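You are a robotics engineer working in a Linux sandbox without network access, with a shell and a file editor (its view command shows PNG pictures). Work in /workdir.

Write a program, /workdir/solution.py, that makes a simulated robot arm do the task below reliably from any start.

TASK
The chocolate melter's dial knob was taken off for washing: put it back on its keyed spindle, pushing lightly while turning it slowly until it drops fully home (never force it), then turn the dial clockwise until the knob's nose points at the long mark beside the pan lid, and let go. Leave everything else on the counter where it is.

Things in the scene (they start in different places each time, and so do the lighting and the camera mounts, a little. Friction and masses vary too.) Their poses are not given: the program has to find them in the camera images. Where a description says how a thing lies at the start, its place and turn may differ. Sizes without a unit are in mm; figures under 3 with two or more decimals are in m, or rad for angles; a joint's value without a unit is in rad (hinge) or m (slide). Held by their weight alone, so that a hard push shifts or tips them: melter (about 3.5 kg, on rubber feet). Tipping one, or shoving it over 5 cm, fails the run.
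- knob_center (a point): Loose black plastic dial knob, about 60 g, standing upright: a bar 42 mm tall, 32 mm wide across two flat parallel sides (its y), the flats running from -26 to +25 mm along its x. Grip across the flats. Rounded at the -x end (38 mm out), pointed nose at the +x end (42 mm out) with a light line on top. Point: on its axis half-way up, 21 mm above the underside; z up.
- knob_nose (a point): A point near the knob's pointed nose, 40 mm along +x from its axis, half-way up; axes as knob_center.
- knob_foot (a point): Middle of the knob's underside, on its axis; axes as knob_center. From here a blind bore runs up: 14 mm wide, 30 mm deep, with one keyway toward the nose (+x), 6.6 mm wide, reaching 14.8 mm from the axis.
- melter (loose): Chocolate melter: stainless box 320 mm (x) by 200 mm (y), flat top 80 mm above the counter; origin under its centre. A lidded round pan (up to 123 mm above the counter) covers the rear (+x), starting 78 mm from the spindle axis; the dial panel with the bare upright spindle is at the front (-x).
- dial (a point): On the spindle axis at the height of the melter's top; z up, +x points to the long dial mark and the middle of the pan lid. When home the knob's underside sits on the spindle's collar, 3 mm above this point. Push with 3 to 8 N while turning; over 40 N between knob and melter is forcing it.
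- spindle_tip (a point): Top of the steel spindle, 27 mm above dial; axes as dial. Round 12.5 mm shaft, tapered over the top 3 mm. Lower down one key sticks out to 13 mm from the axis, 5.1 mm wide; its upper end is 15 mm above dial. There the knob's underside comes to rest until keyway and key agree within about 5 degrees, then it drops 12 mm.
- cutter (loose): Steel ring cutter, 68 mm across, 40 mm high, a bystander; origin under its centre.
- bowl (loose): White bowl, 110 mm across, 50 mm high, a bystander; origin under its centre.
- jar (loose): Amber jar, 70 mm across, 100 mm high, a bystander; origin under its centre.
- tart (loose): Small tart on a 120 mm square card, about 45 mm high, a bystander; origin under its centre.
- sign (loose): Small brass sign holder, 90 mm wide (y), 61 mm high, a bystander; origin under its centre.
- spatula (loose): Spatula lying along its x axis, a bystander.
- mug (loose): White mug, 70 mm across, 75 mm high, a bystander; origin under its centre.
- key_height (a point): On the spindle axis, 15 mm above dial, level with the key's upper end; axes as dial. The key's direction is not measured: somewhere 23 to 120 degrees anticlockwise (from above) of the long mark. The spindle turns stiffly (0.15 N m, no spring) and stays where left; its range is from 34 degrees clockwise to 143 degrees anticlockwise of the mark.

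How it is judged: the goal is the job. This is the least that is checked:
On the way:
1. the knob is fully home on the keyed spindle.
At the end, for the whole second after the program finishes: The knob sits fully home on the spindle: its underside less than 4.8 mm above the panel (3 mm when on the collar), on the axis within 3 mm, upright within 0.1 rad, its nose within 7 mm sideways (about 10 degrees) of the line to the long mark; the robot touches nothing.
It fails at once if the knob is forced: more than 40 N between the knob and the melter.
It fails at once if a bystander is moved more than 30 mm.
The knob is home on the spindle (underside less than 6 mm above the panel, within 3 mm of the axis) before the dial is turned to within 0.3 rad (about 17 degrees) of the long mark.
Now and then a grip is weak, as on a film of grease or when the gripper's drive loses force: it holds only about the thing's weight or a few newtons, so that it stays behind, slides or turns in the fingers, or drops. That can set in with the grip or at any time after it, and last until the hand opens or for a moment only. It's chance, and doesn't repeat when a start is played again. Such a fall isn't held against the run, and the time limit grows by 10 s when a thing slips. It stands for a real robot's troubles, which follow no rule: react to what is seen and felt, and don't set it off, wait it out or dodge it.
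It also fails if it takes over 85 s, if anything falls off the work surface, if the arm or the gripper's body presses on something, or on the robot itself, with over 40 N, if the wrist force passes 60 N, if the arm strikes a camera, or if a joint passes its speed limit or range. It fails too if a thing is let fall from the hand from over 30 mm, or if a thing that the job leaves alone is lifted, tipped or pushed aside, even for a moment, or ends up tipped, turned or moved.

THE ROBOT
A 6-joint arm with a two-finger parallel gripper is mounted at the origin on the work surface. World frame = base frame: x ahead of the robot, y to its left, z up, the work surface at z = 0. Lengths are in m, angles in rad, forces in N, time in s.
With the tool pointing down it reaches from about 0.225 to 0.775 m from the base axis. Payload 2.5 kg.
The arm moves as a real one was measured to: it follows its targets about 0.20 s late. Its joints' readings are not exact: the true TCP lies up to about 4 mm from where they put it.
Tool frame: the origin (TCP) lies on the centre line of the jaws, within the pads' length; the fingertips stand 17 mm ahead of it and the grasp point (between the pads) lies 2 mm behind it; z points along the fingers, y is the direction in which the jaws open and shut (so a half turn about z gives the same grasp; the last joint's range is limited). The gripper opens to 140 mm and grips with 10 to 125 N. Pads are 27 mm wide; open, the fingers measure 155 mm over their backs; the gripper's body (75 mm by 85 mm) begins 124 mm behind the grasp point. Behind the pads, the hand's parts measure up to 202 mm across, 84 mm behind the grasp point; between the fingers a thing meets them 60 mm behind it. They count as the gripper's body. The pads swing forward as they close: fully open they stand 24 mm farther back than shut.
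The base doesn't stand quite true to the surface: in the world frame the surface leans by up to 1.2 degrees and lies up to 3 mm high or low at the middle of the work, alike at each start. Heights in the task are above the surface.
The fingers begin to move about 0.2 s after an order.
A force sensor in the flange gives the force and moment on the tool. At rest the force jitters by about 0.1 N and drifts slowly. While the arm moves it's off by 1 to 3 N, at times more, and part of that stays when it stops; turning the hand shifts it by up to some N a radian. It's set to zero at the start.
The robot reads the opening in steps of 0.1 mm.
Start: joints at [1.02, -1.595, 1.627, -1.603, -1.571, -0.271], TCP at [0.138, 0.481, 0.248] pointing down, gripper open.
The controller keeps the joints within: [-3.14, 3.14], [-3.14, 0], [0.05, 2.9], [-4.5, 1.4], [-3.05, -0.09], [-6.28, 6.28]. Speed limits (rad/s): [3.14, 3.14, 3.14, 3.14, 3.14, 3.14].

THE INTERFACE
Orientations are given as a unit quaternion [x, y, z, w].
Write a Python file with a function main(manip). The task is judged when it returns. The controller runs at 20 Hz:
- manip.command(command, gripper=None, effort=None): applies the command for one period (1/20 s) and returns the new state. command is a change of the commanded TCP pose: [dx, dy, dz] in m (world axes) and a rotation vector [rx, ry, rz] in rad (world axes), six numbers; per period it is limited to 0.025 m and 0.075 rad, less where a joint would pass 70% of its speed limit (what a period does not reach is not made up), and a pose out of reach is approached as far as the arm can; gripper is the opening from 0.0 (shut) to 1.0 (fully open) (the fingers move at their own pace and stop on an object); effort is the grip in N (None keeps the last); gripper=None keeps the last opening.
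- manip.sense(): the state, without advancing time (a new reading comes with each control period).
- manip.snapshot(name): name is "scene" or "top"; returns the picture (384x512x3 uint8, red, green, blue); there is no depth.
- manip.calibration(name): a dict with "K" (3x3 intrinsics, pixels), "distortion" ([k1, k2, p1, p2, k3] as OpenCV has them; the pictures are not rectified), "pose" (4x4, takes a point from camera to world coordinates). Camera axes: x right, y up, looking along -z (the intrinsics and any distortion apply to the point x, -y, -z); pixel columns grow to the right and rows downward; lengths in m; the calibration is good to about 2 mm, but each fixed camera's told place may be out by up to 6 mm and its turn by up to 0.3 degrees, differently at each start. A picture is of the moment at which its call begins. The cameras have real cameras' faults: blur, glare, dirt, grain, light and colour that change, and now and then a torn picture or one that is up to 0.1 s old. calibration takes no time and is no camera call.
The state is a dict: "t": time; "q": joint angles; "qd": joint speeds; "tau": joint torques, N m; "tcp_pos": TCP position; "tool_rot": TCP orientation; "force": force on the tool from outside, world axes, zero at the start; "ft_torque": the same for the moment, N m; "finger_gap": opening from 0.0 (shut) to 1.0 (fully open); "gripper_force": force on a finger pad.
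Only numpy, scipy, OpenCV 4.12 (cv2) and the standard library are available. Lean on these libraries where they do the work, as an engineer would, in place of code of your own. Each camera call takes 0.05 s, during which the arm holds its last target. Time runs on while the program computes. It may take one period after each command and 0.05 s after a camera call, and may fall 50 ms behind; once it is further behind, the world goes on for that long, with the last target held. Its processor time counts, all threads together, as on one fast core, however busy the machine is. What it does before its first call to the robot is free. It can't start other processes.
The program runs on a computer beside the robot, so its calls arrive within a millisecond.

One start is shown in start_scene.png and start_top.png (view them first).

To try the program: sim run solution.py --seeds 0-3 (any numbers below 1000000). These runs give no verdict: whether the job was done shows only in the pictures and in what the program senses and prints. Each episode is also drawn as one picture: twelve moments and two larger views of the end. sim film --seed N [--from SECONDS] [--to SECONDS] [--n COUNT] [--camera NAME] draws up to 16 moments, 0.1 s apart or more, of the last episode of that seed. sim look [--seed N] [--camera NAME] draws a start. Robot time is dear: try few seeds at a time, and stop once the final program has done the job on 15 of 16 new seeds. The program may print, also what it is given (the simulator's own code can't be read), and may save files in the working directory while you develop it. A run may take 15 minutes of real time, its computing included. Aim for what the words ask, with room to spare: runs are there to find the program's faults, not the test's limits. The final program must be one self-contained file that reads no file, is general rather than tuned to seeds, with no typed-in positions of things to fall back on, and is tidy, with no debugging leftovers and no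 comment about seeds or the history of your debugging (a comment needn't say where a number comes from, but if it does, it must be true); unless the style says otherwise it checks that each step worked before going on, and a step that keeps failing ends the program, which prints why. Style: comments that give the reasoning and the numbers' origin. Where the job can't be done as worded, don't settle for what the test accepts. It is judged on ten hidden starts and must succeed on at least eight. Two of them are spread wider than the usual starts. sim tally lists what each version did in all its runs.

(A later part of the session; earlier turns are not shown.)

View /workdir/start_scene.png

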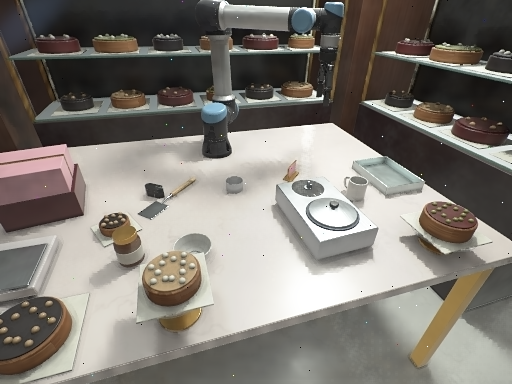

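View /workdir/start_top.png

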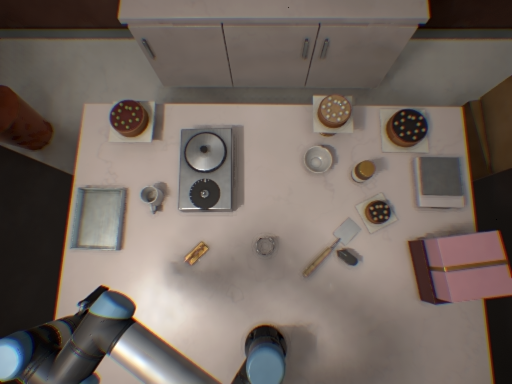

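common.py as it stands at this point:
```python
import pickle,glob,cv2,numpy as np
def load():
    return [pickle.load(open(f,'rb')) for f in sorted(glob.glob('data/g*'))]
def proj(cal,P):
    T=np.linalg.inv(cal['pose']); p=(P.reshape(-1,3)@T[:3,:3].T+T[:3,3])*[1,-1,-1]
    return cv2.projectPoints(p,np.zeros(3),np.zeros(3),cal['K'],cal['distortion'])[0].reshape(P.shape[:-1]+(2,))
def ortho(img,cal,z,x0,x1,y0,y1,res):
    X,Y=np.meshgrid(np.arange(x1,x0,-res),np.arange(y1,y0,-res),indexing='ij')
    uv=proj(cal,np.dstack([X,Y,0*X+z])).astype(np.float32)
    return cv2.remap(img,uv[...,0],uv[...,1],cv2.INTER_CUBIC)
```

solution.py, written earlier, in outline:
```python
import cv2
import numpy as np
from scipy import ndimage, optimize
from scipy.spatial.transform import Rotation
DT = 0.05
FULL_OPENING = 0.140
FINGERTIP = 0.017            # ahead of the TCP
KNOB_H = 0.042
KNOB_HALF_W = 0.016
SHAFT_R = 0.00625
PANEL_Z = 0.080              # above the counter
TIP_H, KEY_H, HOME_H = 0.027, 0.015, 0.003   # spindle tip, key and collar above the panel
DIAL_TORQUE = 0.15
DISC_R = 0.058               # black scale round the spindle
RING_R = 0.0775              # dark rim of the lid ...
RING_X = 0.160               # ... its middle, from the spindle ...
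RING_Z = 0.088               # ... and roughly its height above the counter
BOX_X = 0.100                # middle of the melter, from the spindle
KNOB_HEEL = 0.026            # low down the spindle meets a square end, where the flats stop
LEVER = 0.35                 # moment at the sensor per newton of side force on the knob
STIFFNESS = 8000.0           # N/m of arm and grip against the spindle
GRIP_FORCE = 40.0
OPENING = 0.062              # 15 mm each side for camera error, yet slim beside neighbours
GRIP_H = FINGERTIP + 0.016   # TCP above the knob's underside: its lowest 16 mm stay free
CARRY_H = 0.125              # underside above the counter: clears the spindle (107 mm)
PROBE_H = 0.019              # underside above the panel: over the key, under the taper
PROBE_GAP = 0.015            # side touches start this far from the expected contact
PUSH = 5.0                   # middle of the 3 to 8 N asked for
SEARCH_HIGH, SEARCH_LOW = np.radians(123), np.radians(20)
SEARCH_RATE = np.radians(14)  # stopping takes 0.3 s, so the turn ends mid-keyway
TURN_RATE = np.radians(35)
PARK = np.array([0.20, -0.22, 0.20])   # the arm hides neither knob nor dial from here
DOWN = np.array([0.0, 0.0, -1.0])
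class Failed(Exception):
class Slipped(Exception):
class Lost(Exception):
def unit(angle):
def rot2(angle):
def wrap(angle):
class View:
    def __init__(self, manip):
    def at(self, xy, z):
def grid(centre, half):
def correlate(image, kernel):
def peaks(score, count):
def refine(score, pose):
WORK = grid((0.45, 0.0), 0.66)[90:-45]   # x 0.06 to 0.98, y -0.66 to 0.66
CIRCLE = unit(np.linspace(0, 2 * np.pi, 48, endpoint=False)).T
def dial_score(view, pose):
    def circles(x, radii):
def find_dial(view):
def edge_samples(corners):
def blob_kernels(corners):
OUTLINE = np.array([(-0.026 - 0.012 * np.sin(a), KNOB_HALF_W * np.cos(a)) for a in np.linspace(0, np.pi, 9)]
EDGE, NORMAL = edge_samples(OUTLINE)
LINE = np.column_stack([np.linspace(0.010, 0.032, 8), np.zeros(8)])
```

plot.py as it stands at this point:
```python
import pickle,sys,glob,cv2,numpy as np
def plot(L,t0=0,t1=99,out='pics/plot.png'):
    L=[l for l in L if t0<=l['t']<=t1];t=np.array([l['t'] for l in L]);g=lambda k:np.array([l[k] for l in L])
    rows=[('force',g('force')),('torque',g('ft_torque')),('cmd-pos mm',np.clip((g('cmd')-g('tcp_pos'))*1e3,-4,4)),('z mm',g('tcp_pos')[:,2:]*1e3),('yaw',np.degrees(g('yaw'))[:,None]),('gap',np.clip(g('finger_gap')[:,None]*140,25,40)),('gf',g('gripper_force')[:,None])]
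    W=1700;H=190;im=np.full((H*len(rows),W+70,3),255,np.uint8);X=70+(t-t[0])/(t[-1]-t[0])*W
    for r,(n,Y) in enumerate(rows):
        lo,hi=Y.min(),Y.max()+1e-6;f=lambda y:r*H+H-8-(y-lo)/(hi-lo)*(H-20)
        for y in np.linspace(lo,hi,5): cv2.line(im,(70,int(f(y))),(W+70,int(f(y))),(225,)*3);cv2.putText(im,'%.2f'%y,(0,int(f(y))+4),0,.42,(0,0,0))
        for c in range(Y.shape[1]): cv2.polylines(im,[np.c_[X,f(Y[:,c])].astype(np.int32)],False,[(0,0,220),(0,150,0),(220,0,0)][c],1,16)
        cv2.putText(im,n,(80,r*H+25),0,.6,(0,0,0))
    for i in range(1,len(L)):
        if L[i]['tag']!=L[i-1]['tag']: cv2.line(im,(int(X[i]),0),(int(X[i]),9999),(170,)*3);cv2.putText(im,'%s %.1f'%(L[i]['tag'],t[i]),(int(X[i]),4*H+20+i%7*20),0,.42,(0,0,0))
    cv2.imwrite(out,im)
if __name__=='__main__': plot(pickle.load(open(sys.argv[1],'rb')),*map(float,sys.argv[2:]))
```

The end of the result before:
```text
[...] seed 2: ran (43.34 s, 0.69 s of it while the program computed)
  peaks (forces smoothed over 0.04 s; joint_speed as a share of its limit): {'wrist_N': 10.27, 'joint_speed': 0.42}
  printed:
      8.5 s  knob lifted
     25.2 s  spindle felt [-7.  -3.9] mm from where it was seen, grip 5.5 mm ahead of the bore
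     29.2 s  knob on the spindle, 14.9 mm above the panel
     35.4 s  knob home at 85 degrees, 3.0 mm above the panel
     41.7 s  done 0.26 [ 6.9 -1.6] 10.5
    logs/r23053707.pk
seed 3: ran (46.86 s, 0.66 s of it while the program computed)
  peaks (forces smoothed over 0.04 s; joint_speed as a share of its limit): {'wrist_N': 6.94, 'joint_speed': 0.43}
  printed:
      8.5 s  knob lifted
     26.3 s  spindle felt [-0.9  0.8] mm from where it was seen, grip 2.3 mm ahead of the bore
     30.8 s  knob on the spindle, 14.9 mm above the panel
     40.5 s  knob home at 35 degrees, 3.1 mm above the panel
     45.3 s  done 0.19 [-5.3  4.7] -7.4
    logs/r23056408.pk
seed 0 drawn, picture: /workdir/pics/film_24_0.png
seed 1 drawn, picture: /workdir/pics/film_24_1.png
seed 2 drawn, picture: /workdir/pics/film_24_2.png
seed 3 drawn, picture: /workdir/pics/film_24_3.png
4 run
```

```bash
cd /workdir; sed -i "s/('torque',g('ft_torque'))/('torque',g('ft_torque')[:,:2]),('mz',g('ft_torque')[:,2:])/; s/('z mm',g('tcp_pos')\[:,2:\]\*1e3)/('z mm',np.minimum(g('tcp_pos')[:,2:]*1e3,160))/; s/H=190/H=170/;s/4\*H+20/5*H+20/" plot.py; python3 plot.py logs/r23086842.pk 25 60; cp pics/plot.png pics/p1.png; python3 plot.py logs/r23052990.pk 8 39
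cat > fin.py <<'E'
import sys
from common import *
import solution as S
class M:
    def __init__(s,im,cal): s.im=list(im);s.cal=cal
    def snapshot(s,n): return s.im.pop(0)
    def calibration(s,n): return s.cal
if __name__=='__main__':
  t=[]
  for f in sys.argv[1:]:
    im,cal=pickle.load(open(f,'rb'))
    if len(im)<10: continue
    d=S.find_dial(S.View(M(im[:5],cal)))[1]
    o=ortho(np.median(im[-5:],0).astype(np.uint8),cal,.125,d[0]-.075,d[0]+.075,d[1]-.075,d[1]+.075,.0005)[:300,:300].copy()
    for r in(0,.048,.054,.06): cv2.circle(o,tuple((150-S.unit(d[2])*r/.0005)[::-1].round().astype(int).tolist()),1,(0,255,0),-1)
    t.append(o)
  while len(t)%5: t.append(0*t[0])
  cv2.imwrite('pics/fin.png',np.vstack([np.hstack(t[i:i+5]) for i in range(0,len(t),5)])[...,::-1])
E
python3 fin.py logs/*.pki
```

View /workdir/pics/p1.png

View /workdir/pics/plot.png

View /workdir/pics/fin.png

View /workdir/pics/film_24_1.png

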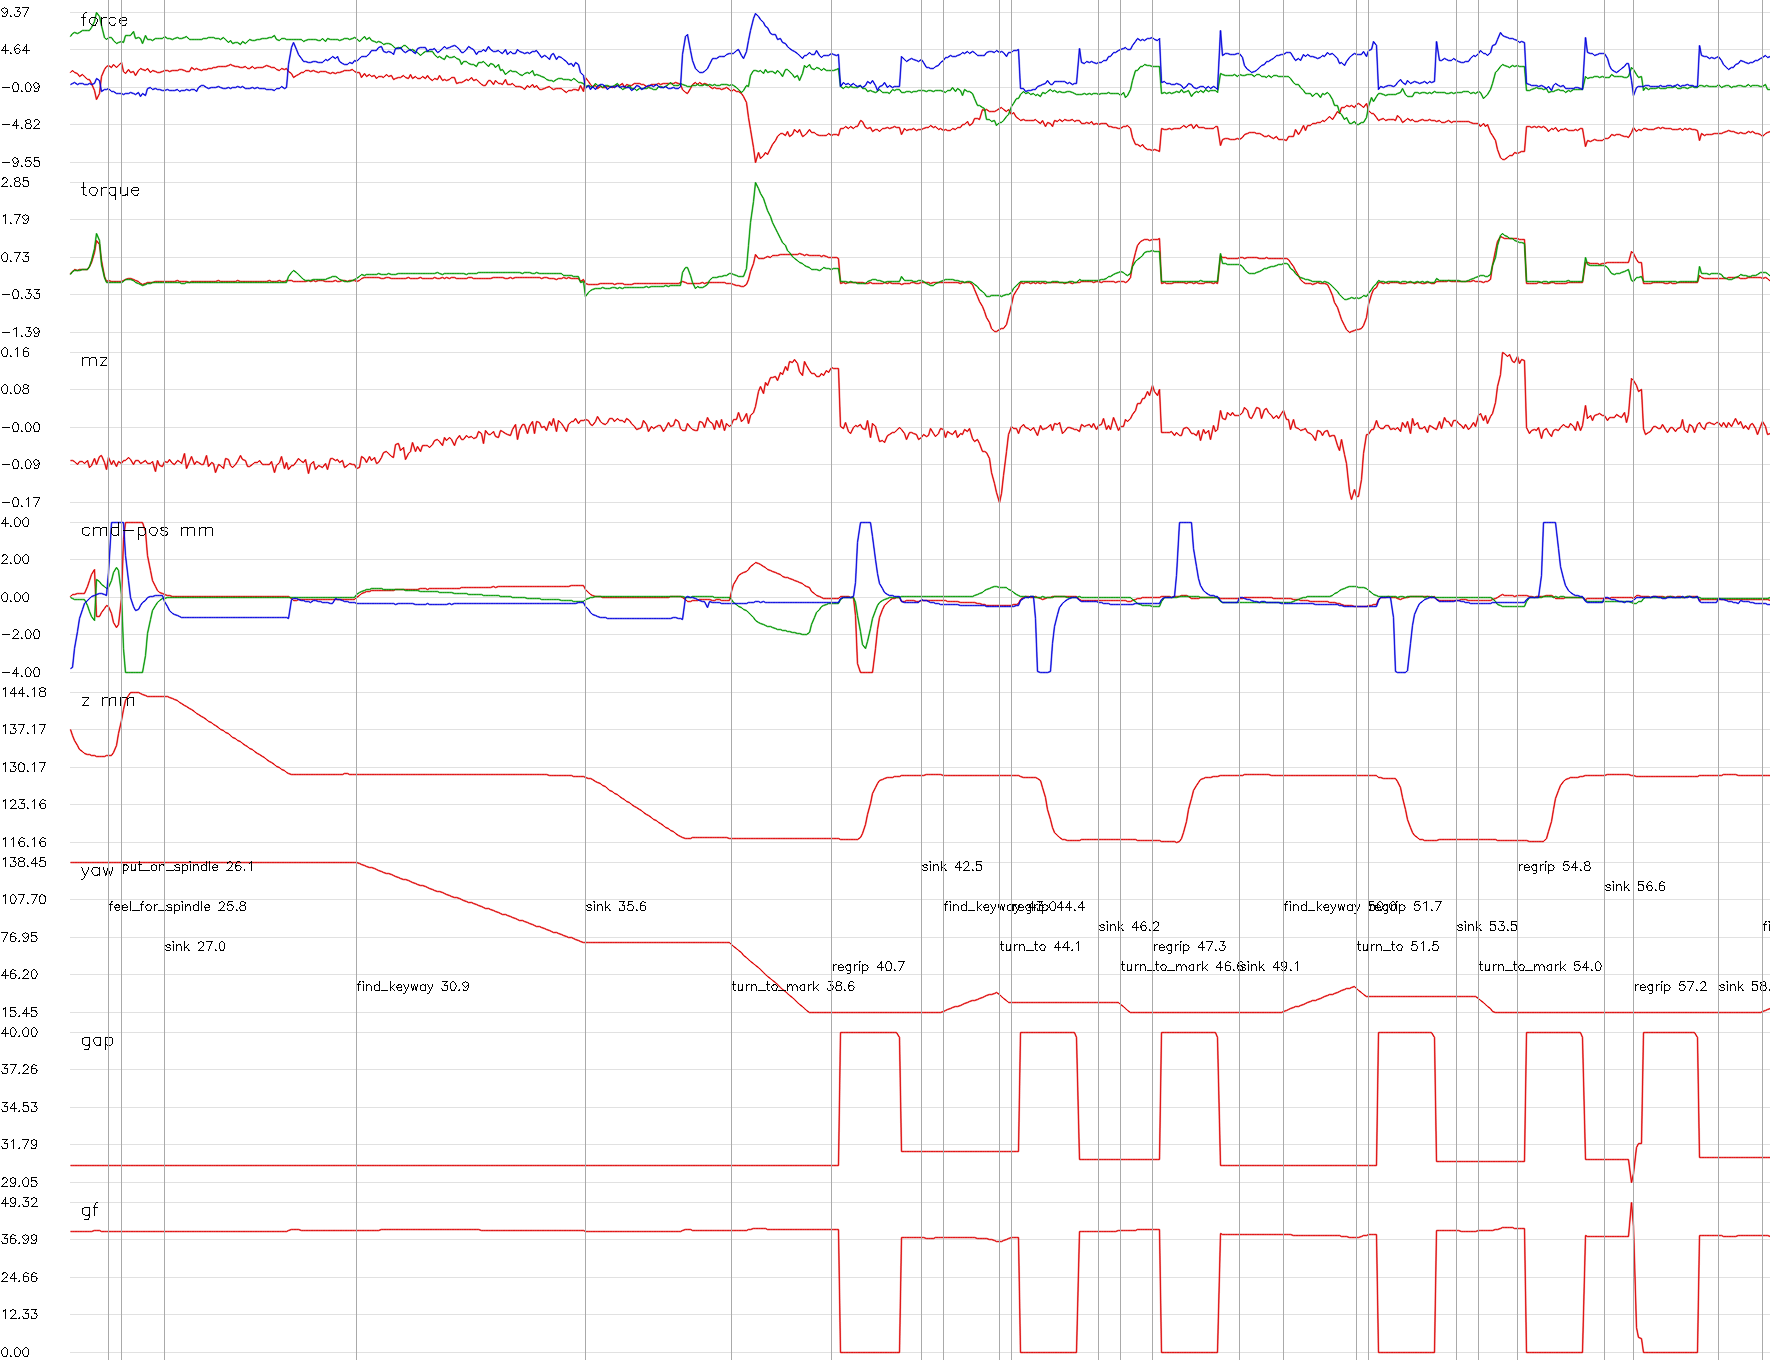

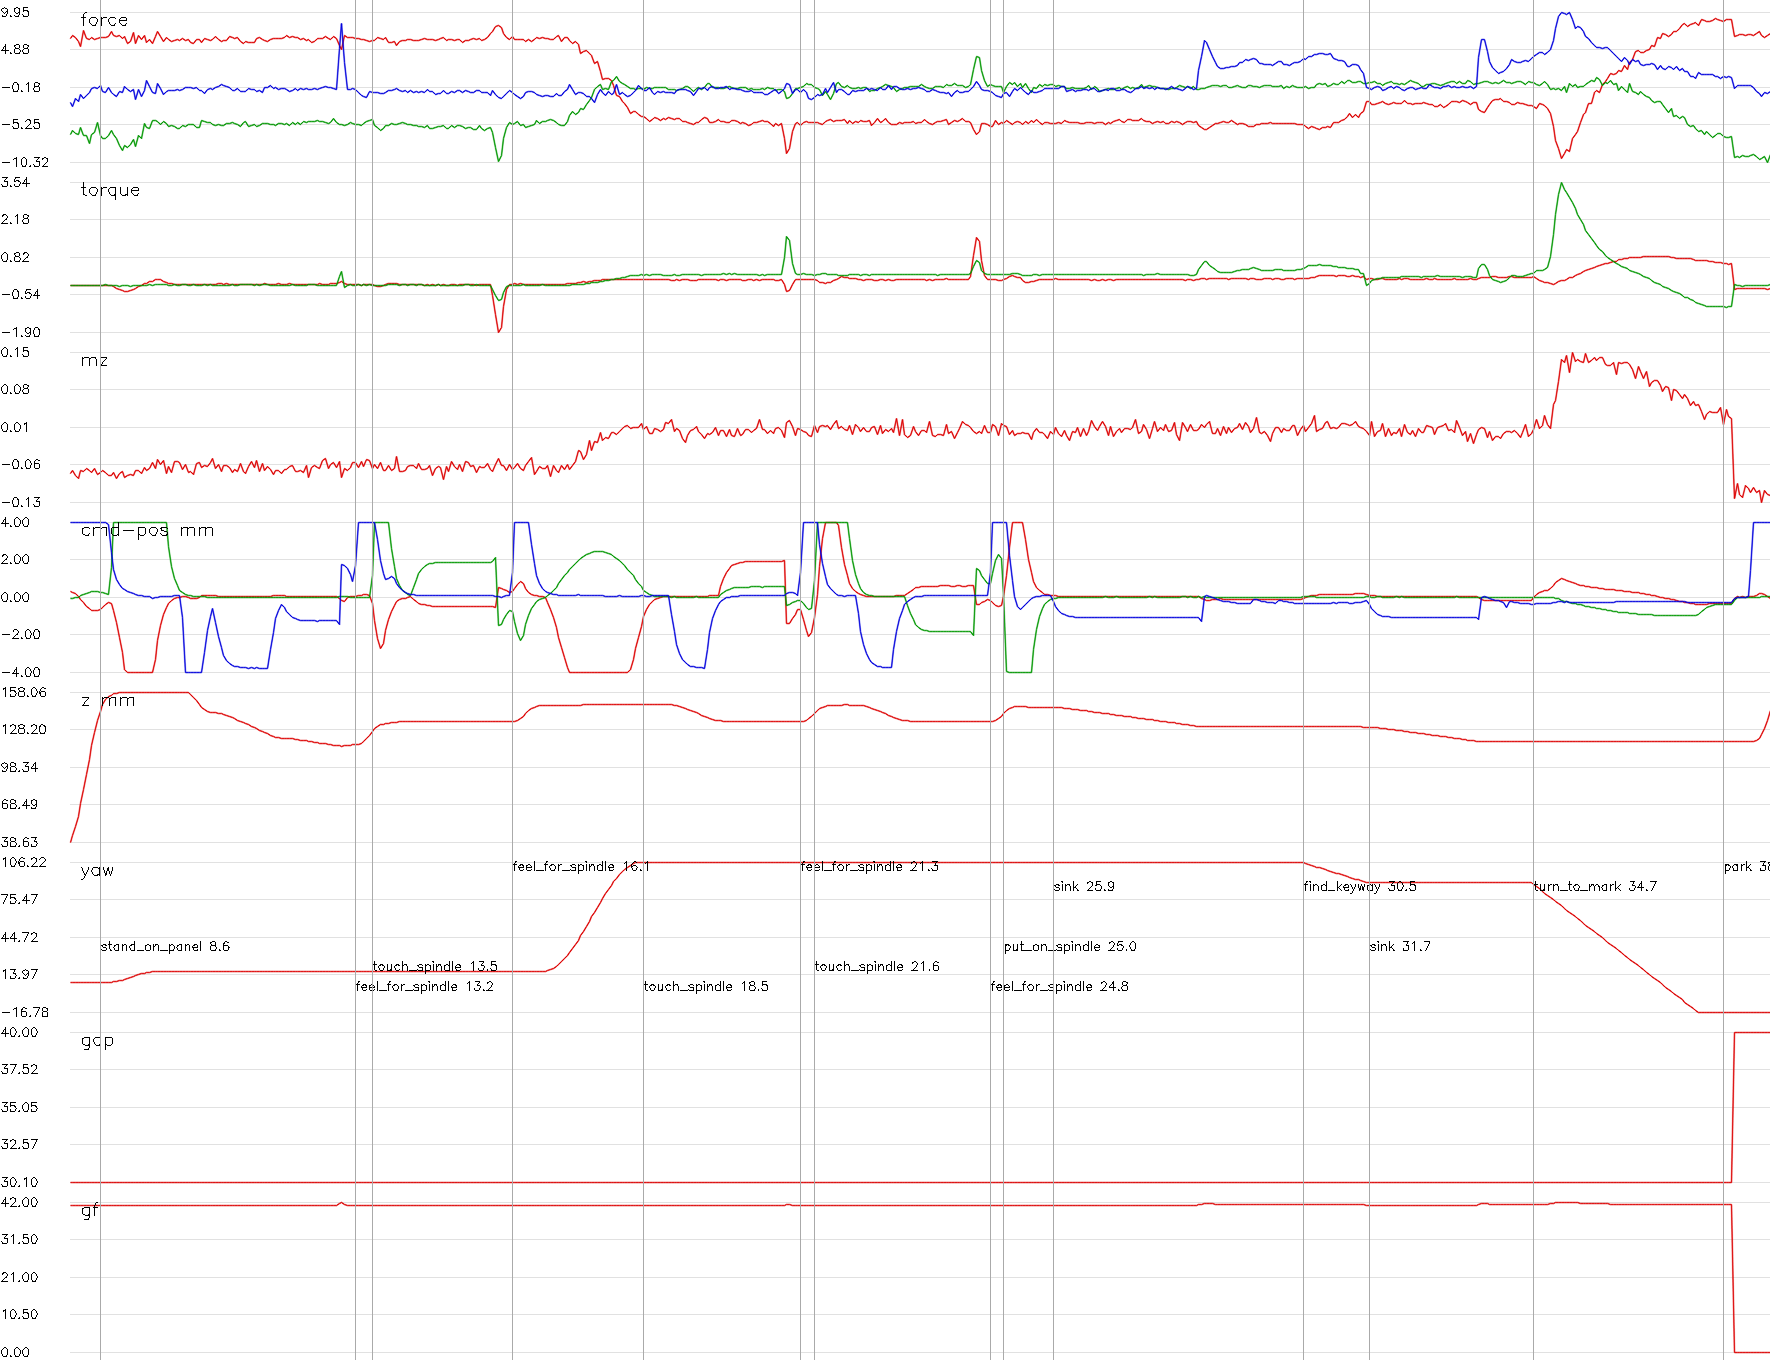

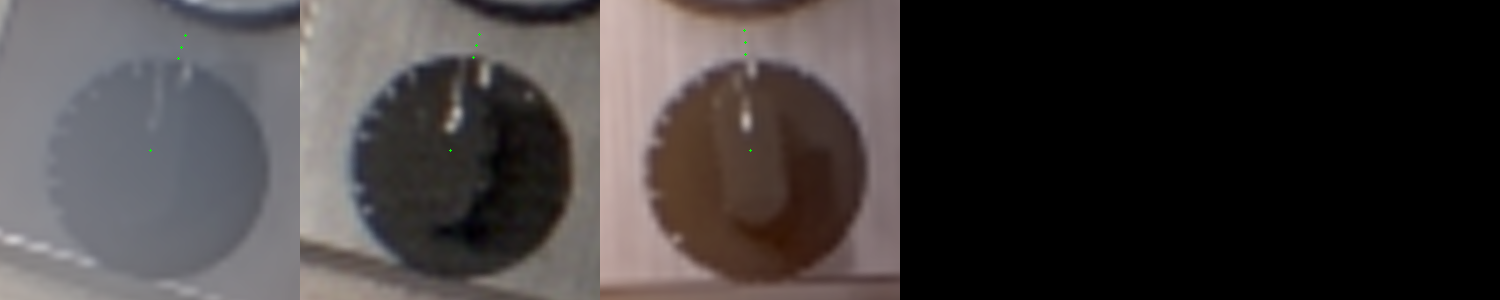

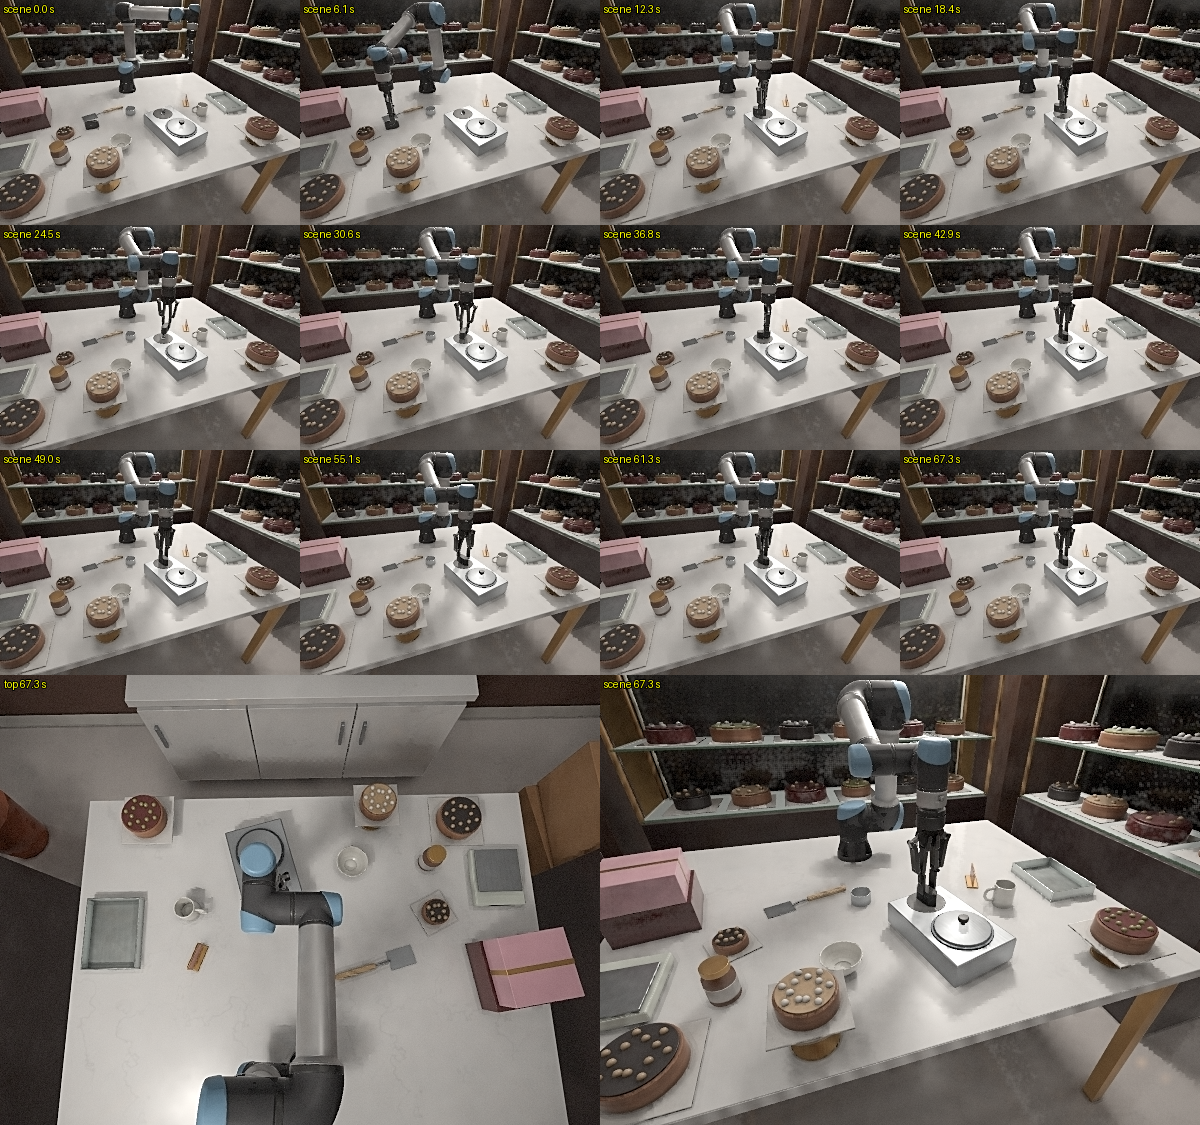

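```bash
cd /workdir; python3 plot.py logs/r23086842.pk 4 17; cat > ang.py <<'E'
import sys
from fin import *
def ang(v,d):
    line=np.linspace(.010,.038,10)
    best=[]
    for a in np.radians(np.arange(-40,40.1,.5)):
        u,n=S.unit(d[2]+a),S.unit(d[2]+a+np.pi/2)
        for o in np.arange(-.003,.0031,.0005):
            P=d[:2]+line[:,None]*u+o*n
            c,l,r=v.at(np.array([P,P+.005*n,P-.005*n]),.125)
            best.append((np.sqrt(np.maximum(c-(l+r)/2,0)).mean(),np.degrees(a),o*1e3))
    b=np.array(best);z=b[abs(b[:,2])<.01]
    return b[b[:,0].argmax()].round(2),z[z[:,0].argmax()].round(2)
for f in sys.argv[1:]:
    im,cal=pickle.load(open(f,'rb'))
    if len(im)<10: continue
    d=S.find_dial(S.View(M(im[:5],cal)))[1];v=S.View(M(im[-5:],cal));d2=S.find_dial(v)[1]
    print(f,np.degrees(d[2]).round(1),((d2-d)*[1e3,1e3,57.3]).round(1),*ang(v,d))
E
python3 ang.py logs/*.pki
python3 - <<'E'
import pickle,glob
for f in glob.glob('/workdir/logs/r*.pk'): print(f,pickle.load(open(f,'rb'))[-1]['panel'])
E
```

View /workdir/pics/plot.png

```text
logs/r23052990.pki -16.8 [-0. -0. -0.] [ 0.27 10.   -0.5 ] [0.27 9.5  0.  ]
logs/r23053707.pki -14.0 [-0. -0. -0.] [0.73 6.   0.5 ] [0.73 7.   0.  ]
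logs/r23056408.pki 2.8 [-0.  -0.1  0. ] [ 0.52 10.   -1.5 ] [0.51 7.   0.  ]
/workdir/logs/r23053707.pk 0.11628301328617391
/workdir/logs/r23086842.pk 0.11335525954993088
/workdir/logs/r23056408.pk 0.11461681441029262
/workdir/logs/r23052990.pk 0.11578819577139725
```

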